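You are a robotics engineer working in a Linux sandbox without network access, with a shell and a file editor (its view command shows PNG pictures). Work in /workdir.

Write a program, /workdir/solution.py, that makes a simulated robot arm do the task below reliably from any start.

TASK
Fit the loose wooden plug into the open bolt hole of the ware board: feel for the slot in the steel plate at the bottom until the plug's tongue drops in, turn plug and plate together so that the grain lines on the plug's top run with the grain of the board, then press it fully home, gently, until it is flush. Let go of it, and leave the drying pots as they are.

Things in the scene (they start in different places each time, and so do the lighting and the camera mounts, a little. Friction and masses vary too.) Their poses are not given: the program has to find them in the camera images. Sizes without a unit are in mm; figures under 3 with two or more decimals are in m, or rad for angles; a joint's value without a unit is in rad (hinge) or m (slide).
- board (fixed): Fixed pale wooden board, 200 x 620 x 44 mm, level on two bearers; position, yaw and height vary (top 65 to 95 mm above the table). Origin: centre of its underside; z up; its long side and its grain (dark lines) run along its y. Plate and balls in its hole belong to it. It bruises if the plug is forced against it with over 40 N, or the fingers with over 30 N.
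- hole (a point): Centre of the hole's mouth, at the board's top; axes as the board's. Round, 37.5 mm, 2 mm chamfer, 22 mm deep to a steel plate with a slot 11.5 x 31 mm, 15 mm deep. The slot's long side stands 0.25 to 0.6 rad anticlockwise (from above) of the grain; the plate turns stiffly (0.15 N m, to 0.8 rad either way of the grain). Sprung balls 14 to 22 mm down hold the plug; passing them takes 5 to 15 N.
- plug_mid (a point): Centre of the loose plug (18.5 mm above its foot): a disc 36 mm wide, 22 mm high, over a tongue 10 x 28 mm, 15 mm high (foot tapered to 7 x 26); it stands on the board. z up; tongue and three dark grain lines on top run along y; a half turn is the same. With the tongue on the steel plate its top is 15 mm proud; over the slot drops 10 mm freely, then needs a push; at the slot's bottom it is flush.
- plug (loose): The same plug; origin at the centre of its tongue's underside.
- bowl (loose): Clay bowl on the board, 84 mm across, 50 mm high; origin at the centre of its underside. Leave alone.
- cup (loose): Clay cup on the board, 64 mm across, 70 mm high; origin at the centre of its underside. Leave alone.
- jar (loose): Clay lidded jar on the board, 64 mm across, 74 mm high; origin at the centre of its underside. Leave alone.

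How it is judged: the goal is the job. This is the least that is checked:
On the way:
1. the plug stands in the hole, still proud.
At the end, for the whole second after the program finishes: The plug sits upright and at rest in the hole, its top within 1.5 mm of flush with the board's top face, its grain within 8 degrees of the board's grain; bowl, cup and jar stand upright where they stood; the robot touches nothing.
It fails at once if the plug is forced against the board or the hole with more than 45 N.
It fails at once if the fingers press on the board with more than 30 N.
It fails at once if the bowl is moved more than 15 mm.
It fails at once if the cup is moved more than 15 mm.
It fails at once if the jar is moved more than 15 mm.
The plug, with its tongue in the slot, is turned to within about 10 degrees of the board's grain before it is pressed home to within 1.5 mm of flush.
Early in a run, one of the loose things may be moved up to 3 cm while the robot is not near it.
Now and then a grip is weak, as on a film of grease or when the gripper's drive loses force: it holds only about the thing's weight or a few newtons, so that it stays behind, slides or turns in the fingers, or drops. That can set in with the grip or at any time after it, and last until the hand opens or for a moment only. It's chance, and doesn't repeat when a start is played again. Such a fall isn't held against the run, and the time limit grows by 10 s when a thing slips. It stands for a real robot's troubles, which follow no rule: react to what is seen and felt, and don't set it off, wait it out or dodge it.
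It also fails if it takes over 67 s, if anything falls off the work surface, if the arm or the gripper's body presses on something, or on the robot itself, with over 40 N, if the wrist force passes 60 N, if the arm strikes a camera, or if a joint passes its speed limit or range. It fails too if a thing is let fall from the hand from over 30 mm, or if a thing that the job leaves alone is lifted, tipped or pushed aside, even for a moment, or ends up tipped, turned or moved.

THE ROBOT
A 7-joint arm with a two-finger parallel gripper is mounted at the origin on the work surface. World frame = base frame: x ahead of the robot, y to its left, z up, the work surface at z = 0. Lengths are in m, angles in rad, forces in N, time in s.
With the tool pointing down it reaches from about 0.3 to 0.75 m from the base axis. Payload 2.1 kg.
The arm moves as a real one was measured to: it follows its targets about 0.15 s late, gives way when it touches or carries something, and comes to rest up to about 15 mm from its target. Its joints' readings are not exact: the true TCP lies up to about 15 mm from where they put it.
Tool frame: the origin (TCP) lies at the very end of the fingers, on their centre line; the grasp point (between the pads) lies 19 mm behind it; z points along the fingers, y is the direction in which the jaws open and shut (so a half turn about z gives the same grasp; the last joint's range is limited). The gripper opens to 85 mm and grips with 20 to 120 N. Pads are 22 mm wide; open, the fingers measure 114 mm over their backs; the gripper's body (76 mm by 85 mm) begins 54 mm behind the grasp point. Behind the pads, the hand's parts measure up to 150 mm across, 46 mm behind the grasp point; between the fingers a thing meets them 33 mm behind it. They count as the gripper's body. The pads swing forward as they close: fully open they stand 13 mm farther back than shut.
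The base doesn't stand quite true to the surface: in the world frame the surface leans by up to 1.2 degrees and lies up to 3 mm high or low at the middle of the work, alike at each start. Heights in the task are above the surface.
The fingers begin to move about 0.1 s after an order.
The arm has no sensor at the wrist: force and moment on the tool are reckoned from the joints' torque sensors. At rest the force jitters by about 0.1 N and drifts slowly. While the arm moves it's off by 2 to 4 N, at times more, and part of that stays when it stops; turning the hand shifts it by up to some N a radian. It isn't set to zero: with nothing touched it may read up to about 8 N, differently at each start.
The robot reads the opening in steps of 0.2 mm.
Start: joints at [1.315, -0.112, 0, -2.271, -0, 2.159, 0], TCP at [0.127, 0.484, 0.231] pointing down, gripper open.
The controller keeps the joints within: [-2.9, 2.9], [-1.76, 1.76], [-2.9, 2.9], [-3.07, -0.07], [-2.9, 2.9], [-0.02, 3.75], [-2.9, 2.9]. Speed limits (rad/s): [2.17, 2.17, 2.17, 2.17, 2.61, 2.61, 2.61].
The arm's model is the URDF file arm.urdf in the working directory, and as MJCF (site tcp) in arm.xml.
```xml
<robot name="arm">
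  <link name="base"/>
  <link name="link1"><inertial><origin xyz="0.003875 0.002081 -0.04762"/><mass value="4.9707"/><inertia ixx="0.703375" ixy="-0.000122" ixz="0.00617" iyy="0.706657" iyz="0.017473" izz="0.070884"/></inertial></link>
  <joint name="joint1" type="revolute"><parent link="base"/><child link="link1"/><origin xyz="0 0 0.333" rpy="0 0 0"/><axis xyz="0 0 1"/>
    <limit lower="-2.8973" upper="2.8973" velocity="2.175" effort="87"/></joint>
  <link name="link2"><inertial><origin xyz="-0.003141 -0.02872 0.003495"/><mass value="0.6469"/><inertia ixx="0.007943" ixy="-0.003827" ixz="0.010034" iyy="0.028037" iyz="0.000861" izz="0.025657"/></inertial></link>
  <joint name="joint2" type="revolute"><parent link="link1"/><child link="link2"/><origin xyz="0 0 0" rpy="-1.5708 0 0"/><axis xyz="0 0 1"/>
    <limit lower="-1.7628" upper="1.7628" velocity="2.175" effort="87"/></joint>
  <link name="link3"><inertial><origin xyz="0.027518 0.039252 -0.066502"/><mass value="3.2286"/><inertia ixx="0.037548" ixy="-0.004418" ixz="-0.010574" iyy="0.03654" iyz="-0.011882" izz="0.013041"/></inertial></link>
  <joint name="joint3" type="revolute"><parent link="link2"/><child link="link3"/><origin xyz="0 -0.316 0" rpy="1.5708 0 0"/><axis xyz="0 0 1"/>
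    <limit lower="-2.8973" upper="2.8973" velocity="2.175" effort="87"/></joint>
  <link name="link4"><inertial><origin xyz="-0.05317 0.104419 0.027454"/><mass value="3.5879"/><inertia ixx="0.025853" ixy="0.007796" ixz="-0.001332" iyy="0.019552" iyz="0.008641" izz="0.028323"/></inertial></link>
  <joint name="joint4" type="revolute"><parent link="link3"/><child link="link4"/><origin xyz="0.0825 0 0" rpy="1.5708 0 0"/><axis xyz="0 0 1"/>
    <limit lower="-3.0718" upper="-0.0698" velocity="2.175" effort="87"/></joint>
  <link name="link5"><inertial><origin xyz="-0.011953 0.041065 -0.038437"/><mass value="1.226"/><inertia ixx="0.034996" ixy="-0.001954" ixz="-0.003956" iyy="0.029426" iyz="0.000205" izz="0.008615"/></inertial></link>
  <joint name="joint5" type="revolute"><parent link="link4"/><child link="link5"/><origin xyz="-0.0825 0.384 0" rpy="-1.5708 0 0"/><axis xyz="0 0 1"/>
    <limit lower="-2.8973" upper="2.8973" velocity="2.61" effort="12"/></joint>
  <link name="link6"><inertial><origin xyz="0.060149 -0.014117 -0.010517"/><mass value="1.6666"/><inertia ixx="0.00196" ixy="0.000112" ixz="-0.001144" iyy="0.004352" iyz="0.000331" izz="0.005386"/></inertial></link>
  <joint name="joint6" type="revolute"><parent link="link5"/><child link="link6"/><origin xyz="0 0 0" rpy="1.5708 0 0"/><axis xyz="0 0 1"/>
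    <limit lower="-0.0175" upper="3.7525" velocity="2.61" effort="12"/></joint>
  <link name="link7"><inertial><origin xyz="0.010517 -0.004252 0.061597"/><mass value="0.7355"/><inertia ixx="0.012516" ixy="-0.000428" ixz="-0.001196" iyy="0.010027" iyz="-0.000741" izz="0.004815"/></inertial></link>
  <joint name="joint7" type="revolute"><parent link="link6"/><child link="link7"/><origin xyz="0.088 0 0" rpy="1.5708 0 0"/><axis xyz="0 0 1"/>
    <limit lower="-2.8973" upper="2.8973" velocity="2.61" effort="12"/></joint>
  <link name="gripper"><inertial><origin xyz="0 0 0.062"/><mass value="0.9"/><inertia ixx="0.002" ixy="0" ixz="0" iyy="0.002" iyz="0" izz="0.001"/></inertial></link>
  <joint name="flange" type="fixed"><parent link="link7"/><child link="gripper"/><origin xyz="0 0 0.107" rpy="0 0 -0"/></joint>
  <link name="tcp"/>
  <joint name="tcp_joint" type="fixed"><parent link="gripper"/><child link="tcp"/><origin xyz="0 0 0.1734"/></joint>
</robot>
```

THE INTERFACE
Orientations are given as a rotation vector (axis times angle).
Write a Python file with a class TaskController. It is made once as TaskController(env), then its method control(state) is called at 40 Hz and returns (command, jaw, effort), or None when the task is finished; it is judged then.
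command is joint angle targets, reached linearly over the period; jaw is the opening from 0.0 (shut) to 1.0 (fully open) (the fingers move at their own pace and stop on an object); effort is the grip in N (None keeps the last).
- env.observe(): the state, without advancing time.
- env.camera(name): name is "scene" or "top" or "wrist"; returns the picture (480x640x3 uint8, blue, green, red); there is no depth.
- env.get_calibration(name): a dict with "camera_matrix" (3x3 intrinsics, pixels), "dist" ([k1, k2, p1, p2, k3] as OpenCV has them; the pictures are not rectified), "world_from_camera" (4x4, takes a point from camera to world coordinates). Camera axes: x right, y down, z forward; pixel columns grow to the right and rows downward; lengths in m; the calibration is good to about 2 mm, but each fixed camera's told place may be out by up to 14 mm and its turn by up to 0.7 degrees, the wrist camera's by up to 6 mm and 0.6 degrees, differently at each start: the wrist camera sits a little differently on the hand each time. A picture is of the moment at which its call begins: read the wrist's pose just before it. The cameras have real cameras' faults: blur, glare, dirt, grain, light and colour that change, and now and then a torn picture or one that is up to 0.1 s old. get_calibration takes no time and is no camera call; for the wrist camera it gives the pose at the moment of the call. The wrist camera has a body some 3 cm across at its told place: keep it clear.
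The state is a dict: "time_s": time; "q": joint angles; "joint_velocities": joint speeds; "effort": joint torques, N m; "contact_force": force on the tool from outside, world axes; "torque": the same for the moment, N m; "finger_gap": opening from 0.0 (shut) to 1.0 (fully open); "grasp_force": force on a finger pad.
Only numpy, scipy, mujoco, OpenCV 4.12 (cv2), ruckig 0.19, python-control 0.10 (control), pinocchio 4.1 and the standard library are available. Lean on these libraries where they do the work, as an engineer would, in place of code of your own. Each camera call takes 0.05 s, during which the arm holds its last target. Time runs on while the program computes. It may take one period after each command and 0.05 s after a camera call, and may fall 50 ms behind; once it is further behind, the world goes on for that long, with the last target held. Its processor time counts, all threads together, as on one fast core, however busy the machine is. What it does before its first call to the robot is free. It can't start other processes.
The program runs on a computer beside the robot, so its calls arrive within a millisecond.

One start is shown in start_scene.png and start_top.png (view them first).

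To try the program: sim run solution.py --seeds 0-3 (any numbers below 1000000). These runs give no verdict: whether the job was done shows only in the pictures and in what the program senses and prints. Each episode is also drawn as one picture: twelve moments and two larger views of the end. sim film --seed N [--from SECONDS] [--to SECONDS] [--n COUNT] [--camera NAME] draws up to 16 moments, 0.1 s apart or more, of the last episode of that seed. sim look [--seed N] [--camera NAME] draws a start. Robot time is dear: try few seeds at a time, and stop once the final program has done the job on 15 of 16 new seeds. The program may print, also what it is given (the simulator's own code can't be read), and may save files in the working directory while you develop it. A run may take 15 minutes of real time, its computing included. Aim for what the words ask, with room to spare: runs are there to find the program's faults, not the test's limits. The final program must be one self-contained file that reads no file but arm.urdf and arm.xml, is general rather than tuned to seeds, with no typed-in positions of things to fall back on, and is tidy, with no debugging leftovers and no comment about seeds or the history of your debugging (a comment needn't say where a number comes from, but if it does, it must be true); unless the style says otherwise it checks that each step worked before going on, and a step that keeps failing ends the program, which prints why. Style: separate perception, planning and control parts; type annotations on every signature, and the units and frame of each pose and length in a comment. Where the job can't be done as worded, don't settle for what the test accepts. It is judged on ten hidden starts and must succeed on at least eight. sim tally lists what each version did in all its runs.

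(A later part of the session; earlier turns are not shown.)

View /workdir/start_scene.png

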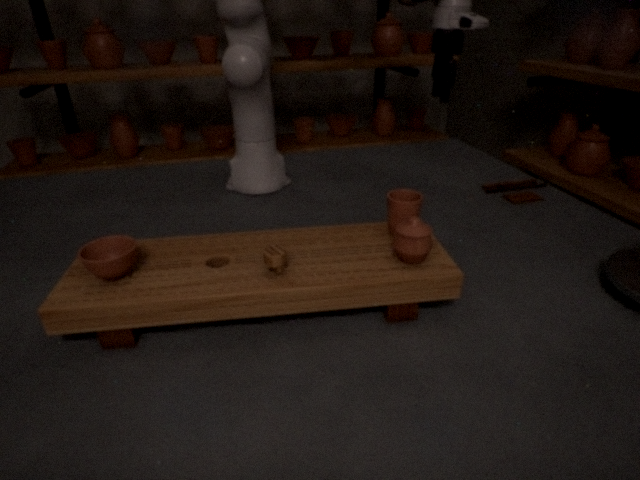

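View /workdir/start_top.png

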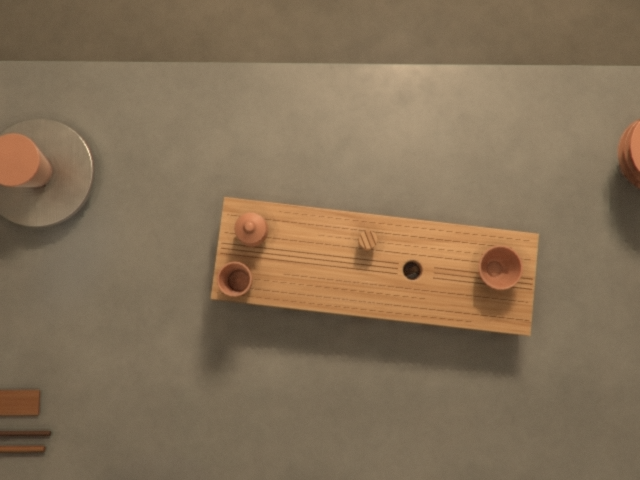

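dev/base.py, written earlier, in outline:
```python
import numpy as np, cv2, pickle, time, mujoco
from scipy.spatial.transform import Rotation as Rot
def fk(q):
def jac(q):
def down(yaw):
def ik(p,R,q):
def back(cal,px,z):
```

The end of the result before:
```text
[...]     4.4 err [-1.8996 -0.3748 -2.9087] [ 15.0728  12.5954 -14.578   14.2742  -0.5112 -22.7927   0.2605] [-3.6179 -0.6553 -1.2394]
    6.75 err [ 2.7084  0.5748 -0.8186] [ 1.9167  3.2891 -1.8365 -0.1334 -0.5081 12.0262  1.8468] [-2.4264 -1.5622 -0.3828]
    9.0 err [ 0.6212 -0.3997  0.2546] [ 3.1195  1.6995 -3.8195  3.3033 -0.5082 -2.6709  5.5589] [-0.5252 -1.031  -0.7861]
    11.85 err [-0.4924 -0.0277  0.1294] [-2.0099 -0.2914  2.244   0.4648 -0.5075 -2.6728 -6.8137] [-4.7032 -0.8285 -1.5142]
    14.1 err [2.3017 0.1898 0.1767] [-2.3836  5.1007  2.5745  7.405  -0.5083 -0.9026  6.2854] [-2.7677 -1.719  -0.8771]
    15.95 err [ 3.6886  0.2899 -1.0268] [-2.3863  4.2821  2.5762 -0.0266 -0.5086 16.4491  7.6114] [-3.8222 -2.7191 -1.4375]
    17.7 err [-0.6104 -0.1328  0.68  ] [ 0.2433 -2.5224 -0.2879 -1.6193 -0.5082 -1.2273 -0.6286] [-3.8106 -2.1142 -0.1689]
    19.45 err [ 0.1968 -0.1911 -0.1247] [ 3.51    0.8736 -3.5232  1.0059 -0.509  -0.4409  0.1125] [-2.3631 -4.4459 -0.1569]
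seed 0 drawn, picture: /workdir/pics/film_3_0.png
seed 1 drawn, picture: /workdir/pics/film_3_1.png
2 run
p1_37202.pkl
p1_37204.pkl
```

```bash
cd /workdir; python -c "import matplotlib; print(matplotlib.__version__)"; python -c "
import cv2,numpy as np,pickle
for k,f in enumerate(['p1_37202','p1_37204']):
    log,pics=pickle.load(open(f'data/{f}.pkl','rb'))
    I=[p[3] for p in pics[3:]]
    cv2.imwrite(f'm{k}.png',np.vstack([np.hstack(I[0:3]),np.hstack(I[3:6]),np.hstack(I[6:9])]))
"
```

View /workdir/m0.png

View /workdir/m1.png

View /workdir/pics/film_3_0.png

```text
3.11.2
```

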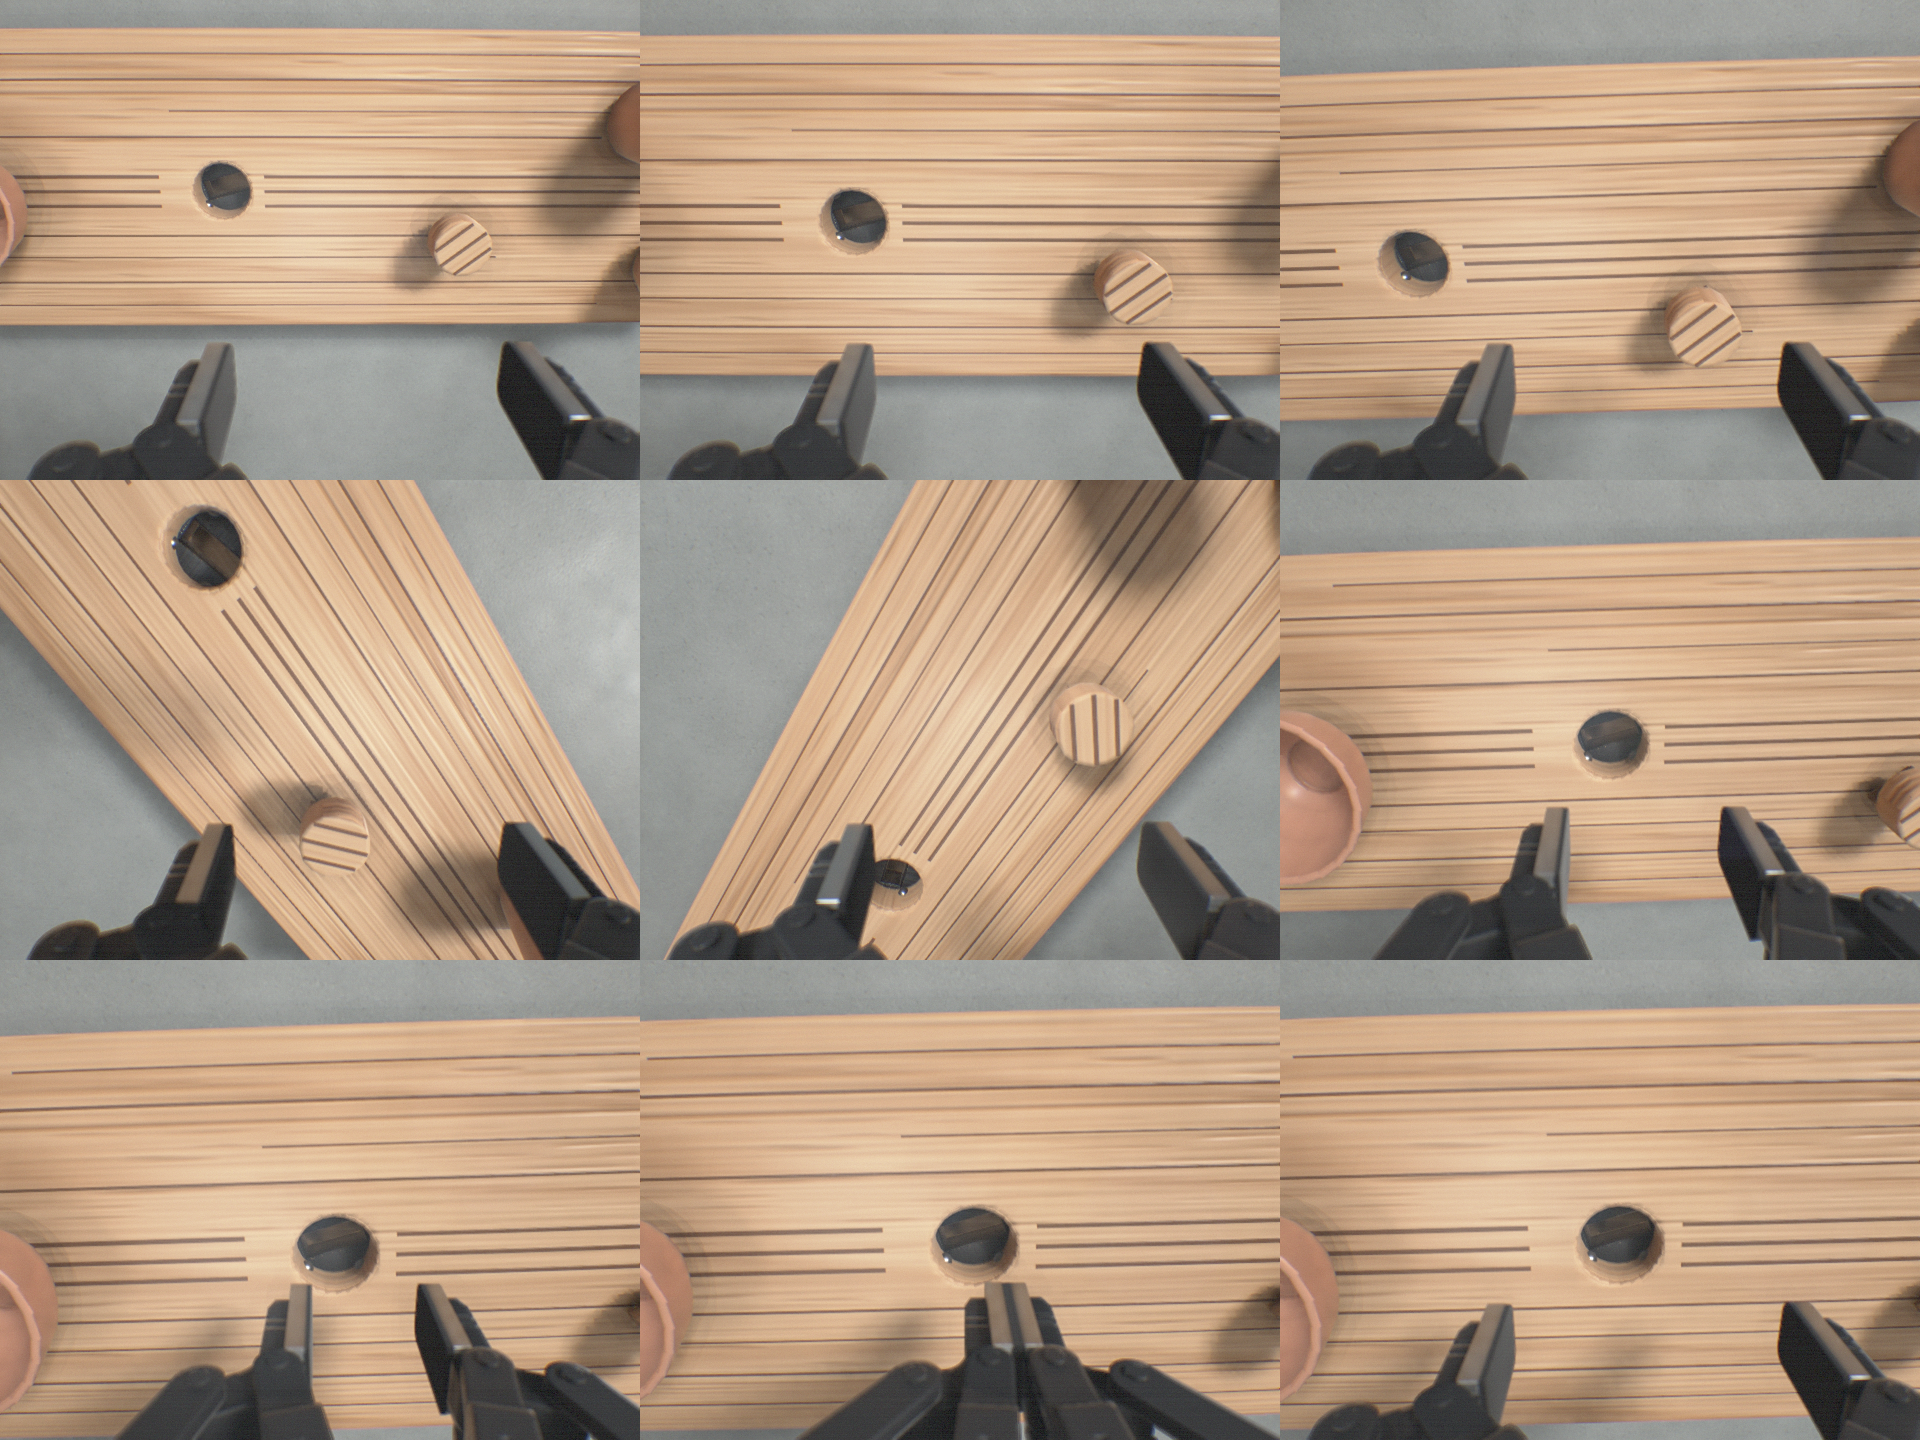

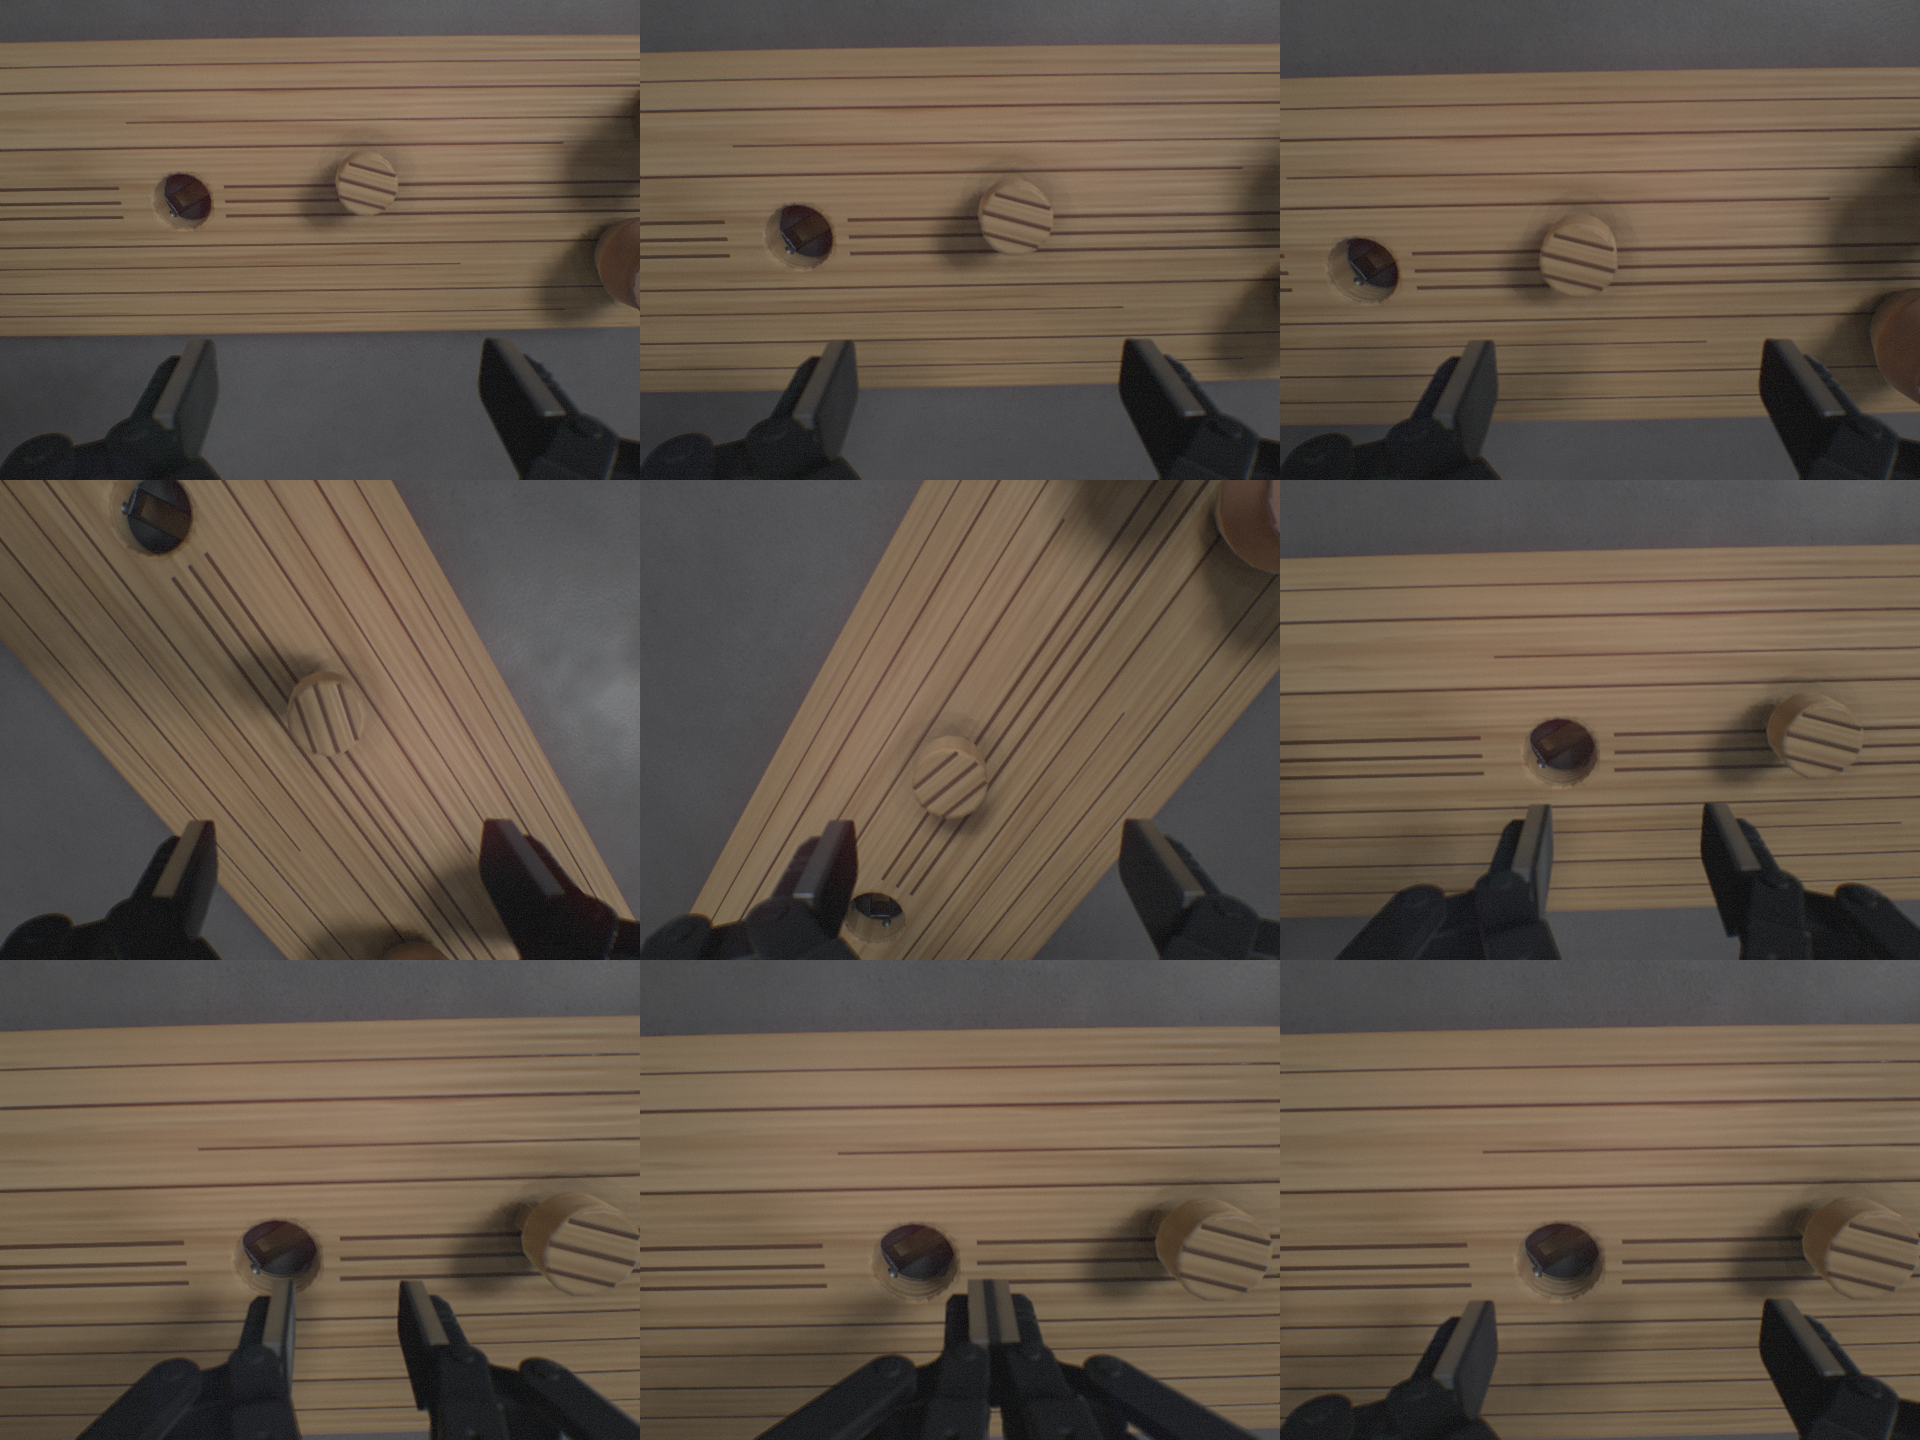

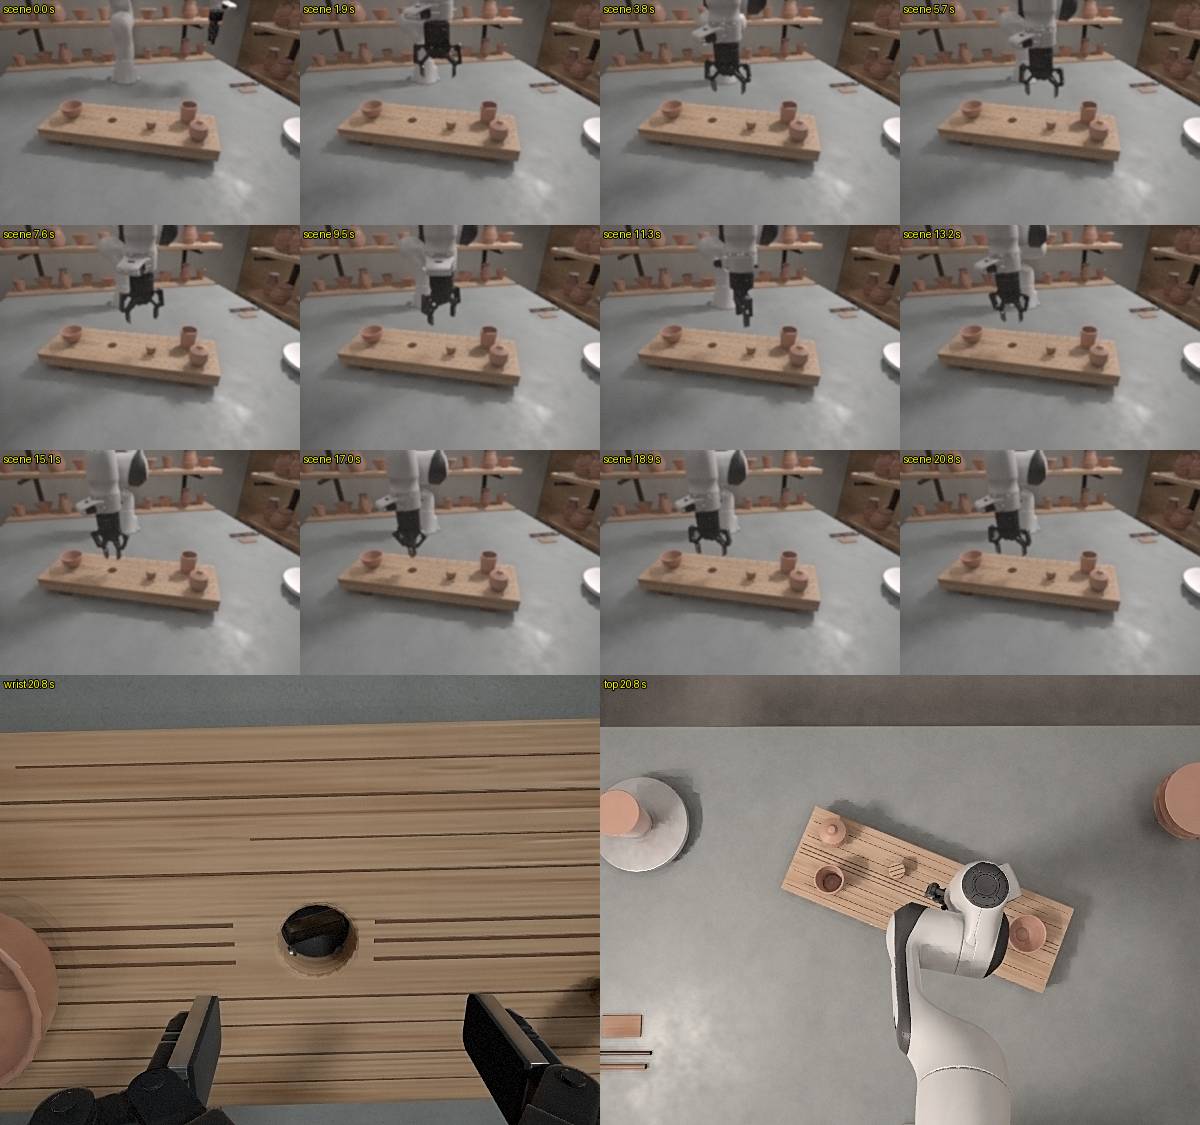

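```bash
cd /workdir; cat > dev/an1.py <<'E'
import sys; sys.path.insert(0,'dev')
from base import *
import matplotlib; matplotlib.use('Agg'); import matplotlib.pyplot as plt
log,pics=pickle.load(open('data/p1_37202.pkl','rb'))
g=lambda k: np.array([l[k] for l in log])
t=g('time_s');q=g('q');qc=g('qc');I=g('I');v=g('joint_velocities');tau=g('effort')
grav=[]
for a in q:
    d.qpos[:]=a;d.qvel[:]=0;mujoco.mj_forward(m,d);grav.append(d.qfrc_bias.copy())
grav=np.array(grav)
fig,ax=plt.subplots(8,2,figsize=(20,20))
for j in range(7):
    ax[j,0].plot(t,(qc+I-q)[:,j]*1e3);ax[j,0].plot(t,(qc-q)[:,j]*1e3);ax[j,0].plot(t,v[:,j]*150);ax[j,0].set_ylim(-70,70);ax[j,0].grid()
    ax[j,1].plot(t,(tau-grav)[:,j]);ax[j,1].grid()
ax[7,0].plot(t,g('contact_force'));ax[7,1].plot(t,g('finger_gap'));ax[7,1].plot(t,g('jaw'))
plt.tight_layout();plt.savefig('m.png',dpi=90)
for f in ['p1_37202','p1_37204']:
  log,pics=pickle.load(open(f'data/{f}.pkl','rb'))
  for n,st,c,im in pics[2:6]:
    print((np.linalg.inv(fk(st['q']))@c['world_from_camera'])[:3].ravel())
  print(c['camera_matrix'],c['dist'])
Z=[]
for f,cs in [('p1_37202',[(5,425,330),(9,335,285),(11,215,375),(11,525,375)]),('p1_37204',[(5,300,255),(9,278,295),(11,200,375),(11,505,375)])]:
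  log,pics=pickle.load(open(f'data/{f}.pkl','rb'))
  Z.append(np.hstack([cv2.resize(pics[i][3][y-60:y+60,x-60:x+60],None,fx=4,fy=4,interpolation=cv2.INTER_CUBIC) for i,x,y in cs]))
cv2.imwrite('m0.png',np.vstack(Z))
E
python dev/an1.py
```

View /workdir/m.png

View /workdir/m0.png

```text
[ 0.      0.9452  0.3265 -0.0847 -1.     -0.0001  0.0003  0.0119  0.0003 -0.3265  0.9452 -0.1426]
[ 0.      0.9452  0.3265 -0.0847 -1.     -0.0001  0.0003  0.0119  0.0003 -0.3265  0.9452 -0.1426]
[ 0.      0.9452  0.3265 -0.0847 -1.     -0.0001  0.0003  0.0119  0.0003 -0.3265  0.9452 -0.1426]
[ 0.      0.9452  0.3264 -0.0847 -1.     -0.0001  0.0003  0.0119  0.0003 -0.3264  0.9452 -0.1426]
[[463.71   0.   320.42]
 [  0.   463.77 239.98]
 [  0.     0.     1.  ]] [ 0.0069 -0.0556 -0.0003  0.0001  0.0377]
[ 0.      0.9452  0.3264 -0.0847 -1.     -0.0001  0.0003  0.0119  0.0003 -0.3264  0.9452 -0.1426]
[ 0.      0.9452  0.3265 -0.0847 -1.     -0.0001  0.0003  0.0119  0.0003 -0.3265  0.9452 -0.1426]
[ 0.      0.9452  0.3265 -0.0847 -1.     -0.0001  0.0003  0.0119  0.0003 -0.3265  0.9452 -0.1426]
[ 0.      0.9452  0.3265 -0.0847 -1.     -0.0001  0.0003  0.0119  0.0003 -0.3265  0.9452 -0.1426]
[[463.71   0.   320.42]
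 [  0.   463.77 239.98]
 [  0.     0.     1.  ]] [ 0.0069 -0.0556 -0.0003  0.0001  0.0377]
```

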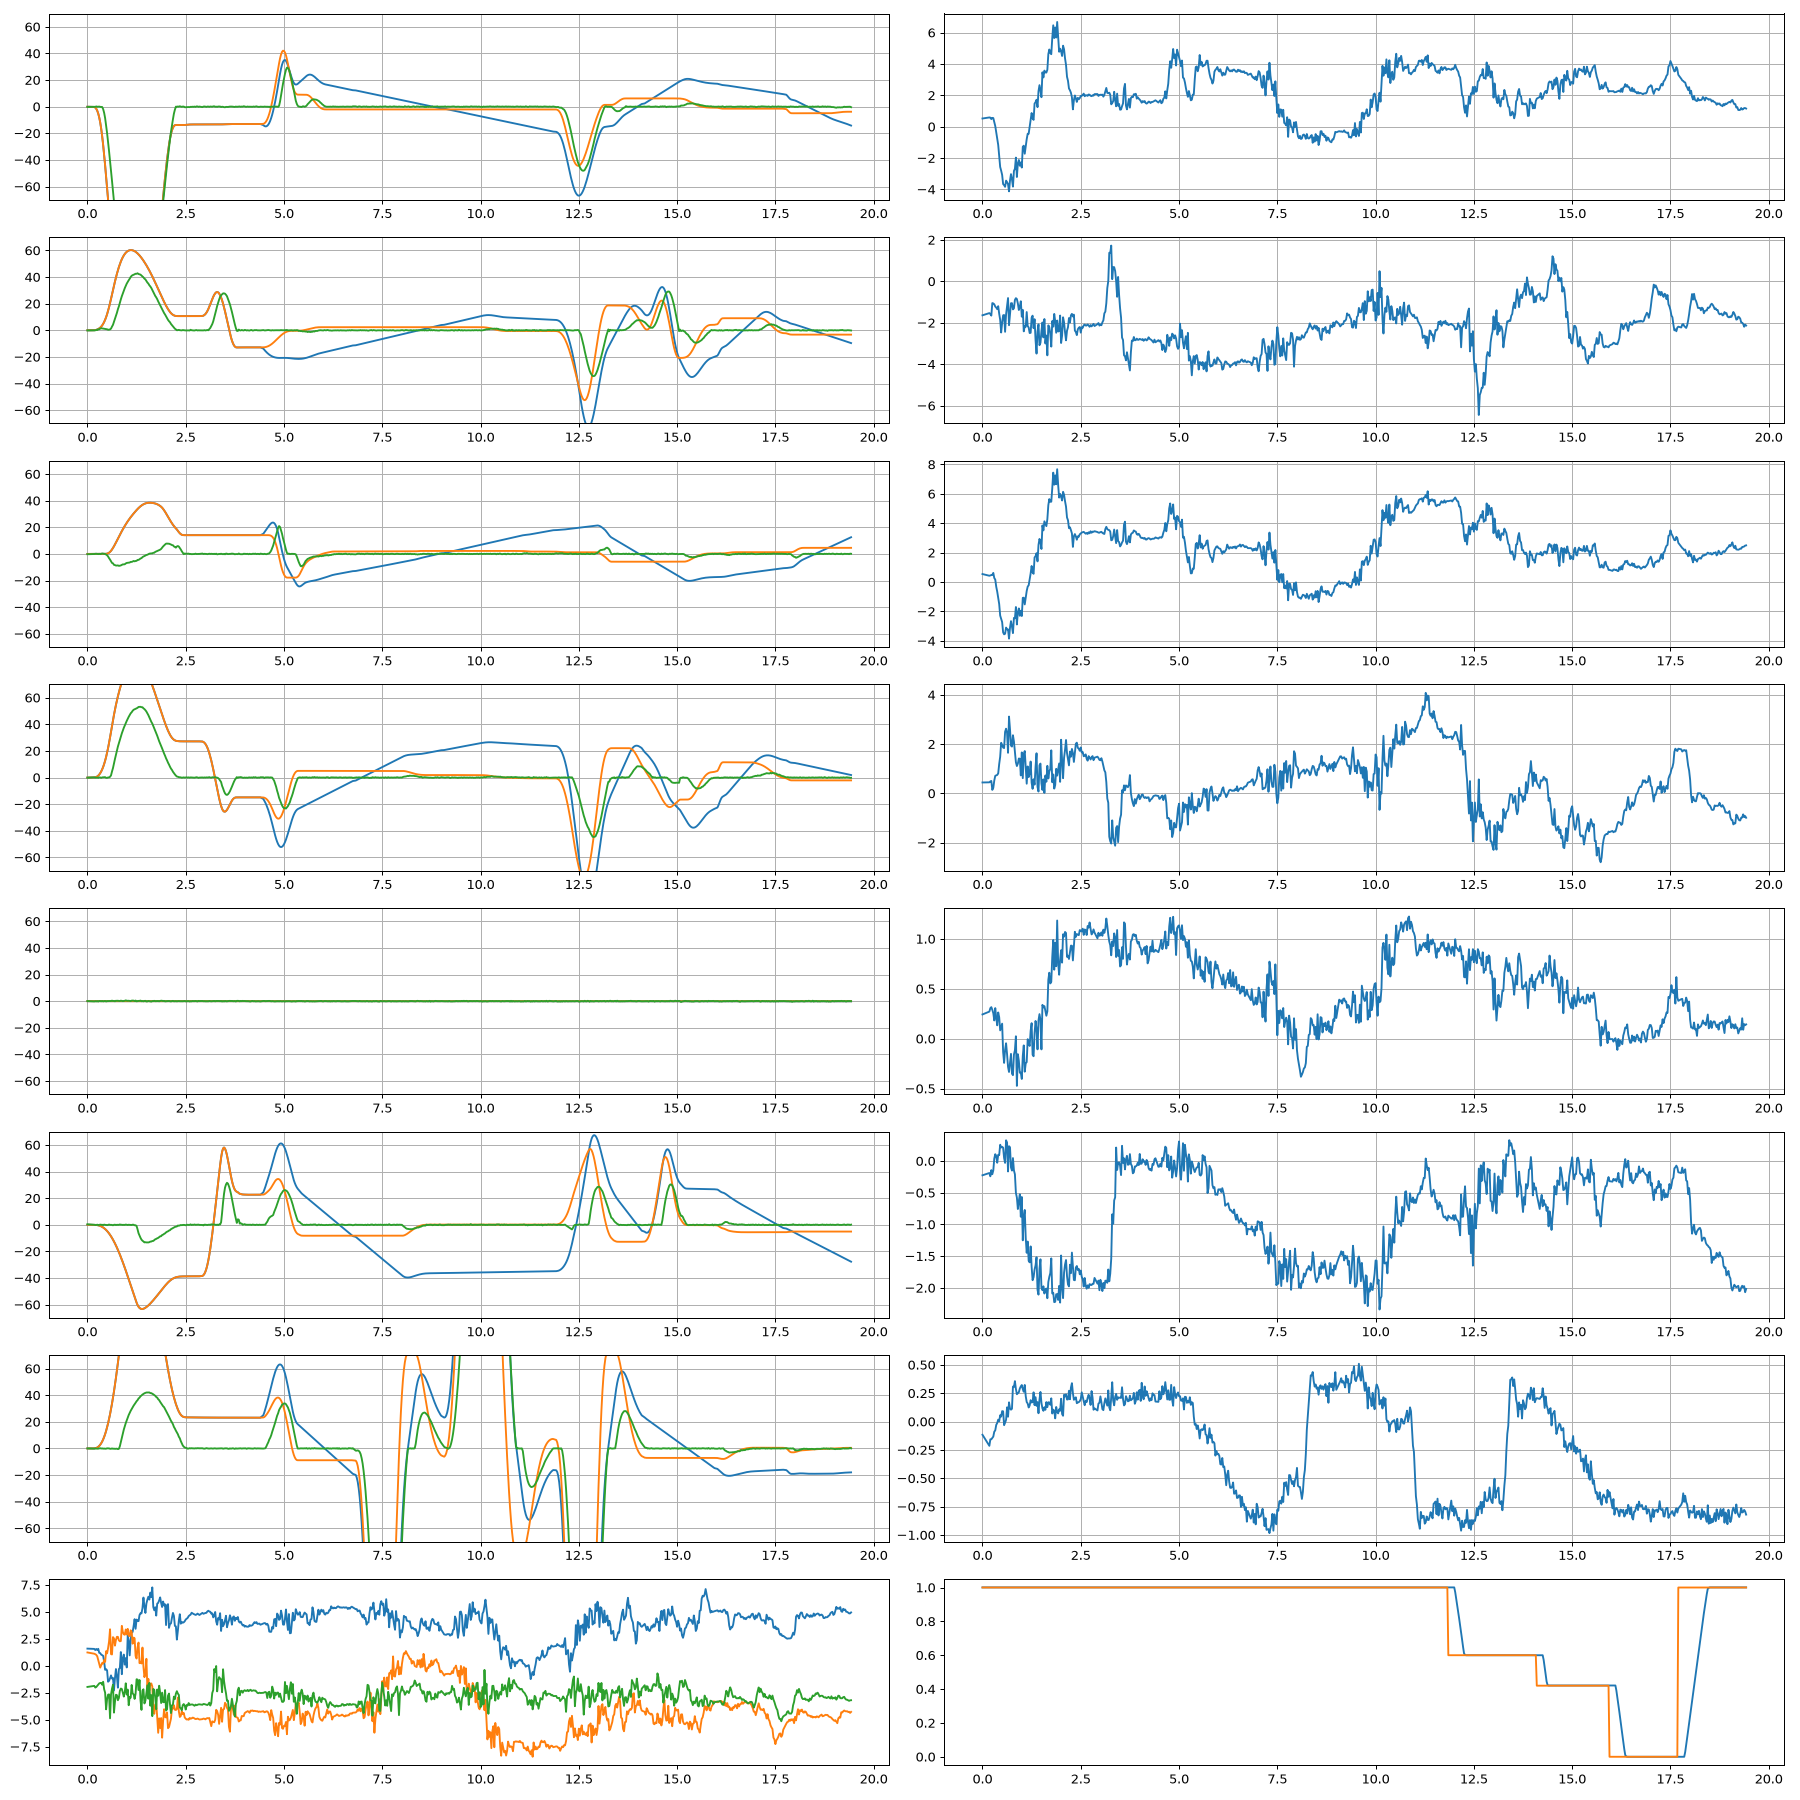

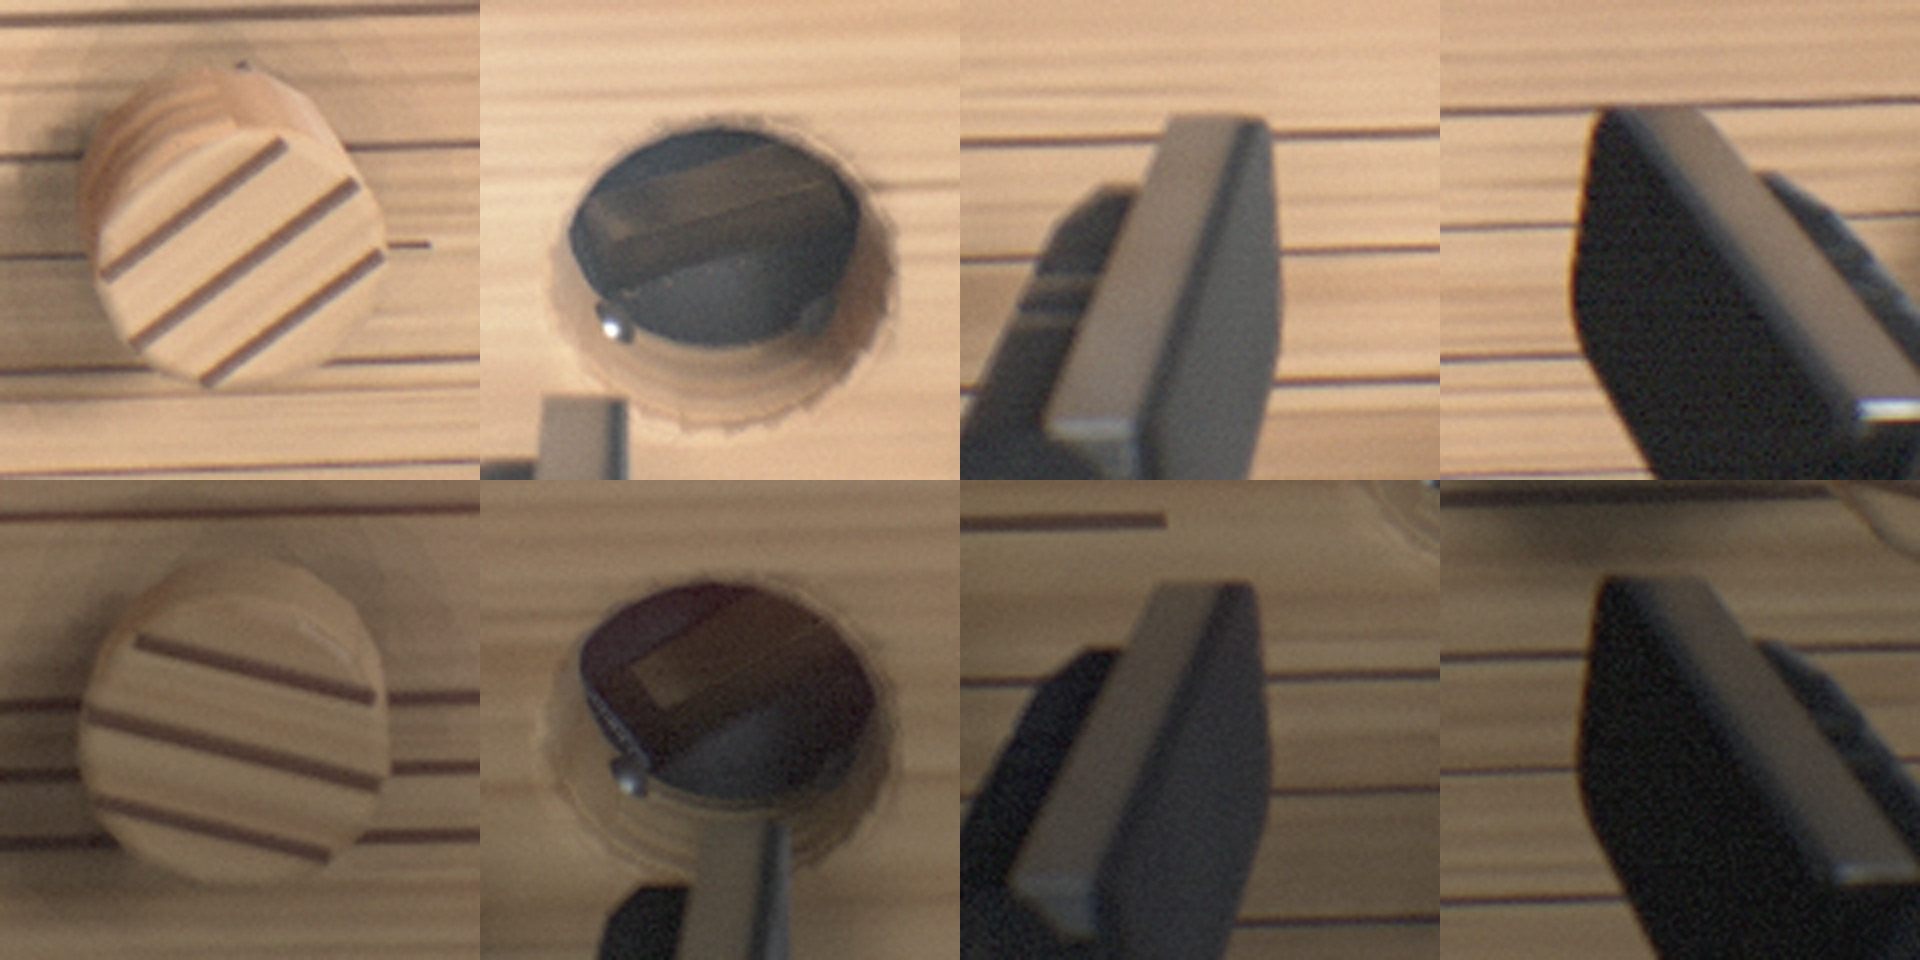

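```bash
cd /workdir; cat > dev/an2.py <<'E'
import sys; sys.path.insert(0,'dev')
from base import *
from scipy.optimize import least_squares
import matplotlib; matplotlib.use('Agg'); import matplotlib.pyplot as plt
for f in ['p1_37202','p1_37204']:
  log,pics=pickle.load(open(f'data/{f}.pkl','rb'))
  g=lambda k: np.array([l[k] for l in log])
  t=g('time_s');q=g('q');u=g('qc')+np.roll(g('I'),-1,0);v=g('joint_velocities');tau=g('effort');W=np.c_[g('contact_force'),g('torque')]
  grav=[];J=[]
  for a,b in zip(q,v):
    d.qpos[:]=a;d.qvel[:]=b;mujoco.mj_forward(m,d);grav.append(d.qfrc_bias.copy());J.append(jac(a))
  grav=np.array(grav);J=np.array(J)
  for sg in (1,-1,0):
    y=tau-grav+sg*np.einsum('nij,ni->nj',J,W); print(sg,np.diff(y,axis=0).std(0))
  y=tau-grav+np.einsum('nij,ni->nj',J,W)
  for dl in (1,1.5,2,2.5,3):
    ud=np.array([np.interp(t-dl*.025,t,u[:,j]) for j in range(7)]).T
    e=ud-q
    def mod(p):
        Kx=np.r_[[p[7]]*3,[p[8]]*3];Dx=np.r_[[p[16]]*3,[p[17]]*3]
        return p[:7]*e+np.einsum('nij,ni->nj',J,Kx*np.einsum('nij,nj->ni',J,e)-Dx*np.einsum('nij,nj->ni',J,v))-p[9:16]*v+p[18:25]
    r=least_squares(lambda p:(mod(p)-y)[5:-5].ravel(),np.r_[40,30,50,25,35,25,10,750,15,4,6,5,5,3,2,1,37,2,np.zeros(7)],loss='soft_l1',f_scale=.2)
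    print(dl,r.cost,r.x.round(1))
    if dl==2:
      fig,ax=plt.subplots(7,2,figsize=(20,18))
      for j in range(7):
        ax[j,0].plot(t,y[:,j]);ax[j,0].plot(t,mod(r.x)[:,j]);ax[j,1].plot(v[:,j],(mod(r.x)-r.x[18:25])[:,j],'.');ax[j,1].set_xlim(-.3,.3);ax[j,1].set_ylim(-2.5,2.5);ax[j,1].grid()
      plt.tight_layout();plt.savefig('m.png',dpi=90)
E
python dev/an2.py
```

View /workdir/m.png

```text
1 [0.1041 0.1504 0.101  0.139  0.1084 0.123  0.0638]
-1 [0.7622 0.8184 0.8068 0.8495 0.2945 0.4521 0.0878]
0 [0.3898 0.4092 0.4037 0.3973 0.1164 0.191  0.0707]
1 149.6809093893334 [  51.5   63.7   36.3   33.  1287.    26.7    8.9  156.3    2.6    8.9    9.1   -5.9    4.   -44.5    4.8    1.4   19.     0.6   -0.4   -1.4   -0.4    1.3   -0.5    0.9
   -0. ]
1.5 142.4571793575749 [  52.5   63.9   36.1   33.8 1123.4   26.3   10.2  184.3    3.     8.4    8.6   -5.1    3.8  -44.9    4.4    1.5   20.3    0.7   -0.4   -1.4   -0.4    1.3   -0.5    0.8
   -0.1]
2 135.55323884500064 [ 53.5  63.7  35.8  34.6 925.3  25.7  11.5 218.6   3.5   7.9   8.1  -4.2   3.6 -45.3   4.    1.6  21.6   0.7  -0.4  -1.3  -0.4   1.2  -0.5   0.8  -0.1]
2.5 130.13075414279197 [ 54.3  63.5  35.4  35.5 728.5  25.1  12.7 252.3   4.1   7.3   7.5  -3.6   3.4 -45.7   3.7   1.7  22.    0.8  -0.4  -1.2  -0.4   1.2  -0.5   0.8  -0.1]
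3 126.06786122399564 [ 55.1  63.2  34.9  36.4 516.1  24.5  13.9 291.2   4.6   6.7   6.9  -3.1   3.2 -46.1   3.3   1.7  22.1   0.8  -0.3  -1.1  -0.4   1.1  -0.5   0.8  -0.1]
1 [0.0952 0.1617 0.0919 0.1463 0.1039 0.1306 0.0668]
-1 [0.7605 0.7839 0.766  0.7873 0.1164 0.3355 0.1167]
0 [0.3903 0.4019 0.3848 0.3731 0.0648 0.1417 0.0812]
1 164.54439232125196 [ 47.1  65.7  43.9  35.3  20.2  22.4   8.7 162.9   1.3   8.8   9.1  -0.7   4.8  12.2   2.3   1.3  17.6   0.4  -0.5  -0.3  -0.5   0.1   0.   -0.5  -0.1]
1.5 157.93903135221112 [ 47.3  66.5  44.4  36.1  19.9  22.4  10.7 188.5   1.4   8.3   8.9  -0.3   4.8  12.1   2.2   1.5  18.8   0.4  -0.5  -0.2  -0.5   0.1   0.   -0.5  -0.1]
2 151.67060427205504 [ 47.5  67.1  44.9  36.9  19.6  22.3  12.8 218.1   1.6   7.7   8.7   0.    4.7  12.    2.1   1.8  19.7   0.4  -0.5  -0.2  -0.5   0.    0.   -0.5  -0. ]
2.5 146.8444666059075 [ 47.5  67.2  45.4  37.5  19.4  22.2  14.6 245.8   1.8   7.1   8.2   0.1   4.6  12.    2.    1.9  19.8   0.4  -0.5  -0.1  -0.5  -0.    0.   -0.5  -0. ]
3 143.37351349460266 [ 47.4  67.2  45.9  38.   19.2  22.   16.2 274.2   2.    6.5   7.7   0.1   4.5  12.    1.8   2.   19.3   0.4  -0.6  -0.1  -0.5  -0.    0.   -0.5  -0. ]
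```

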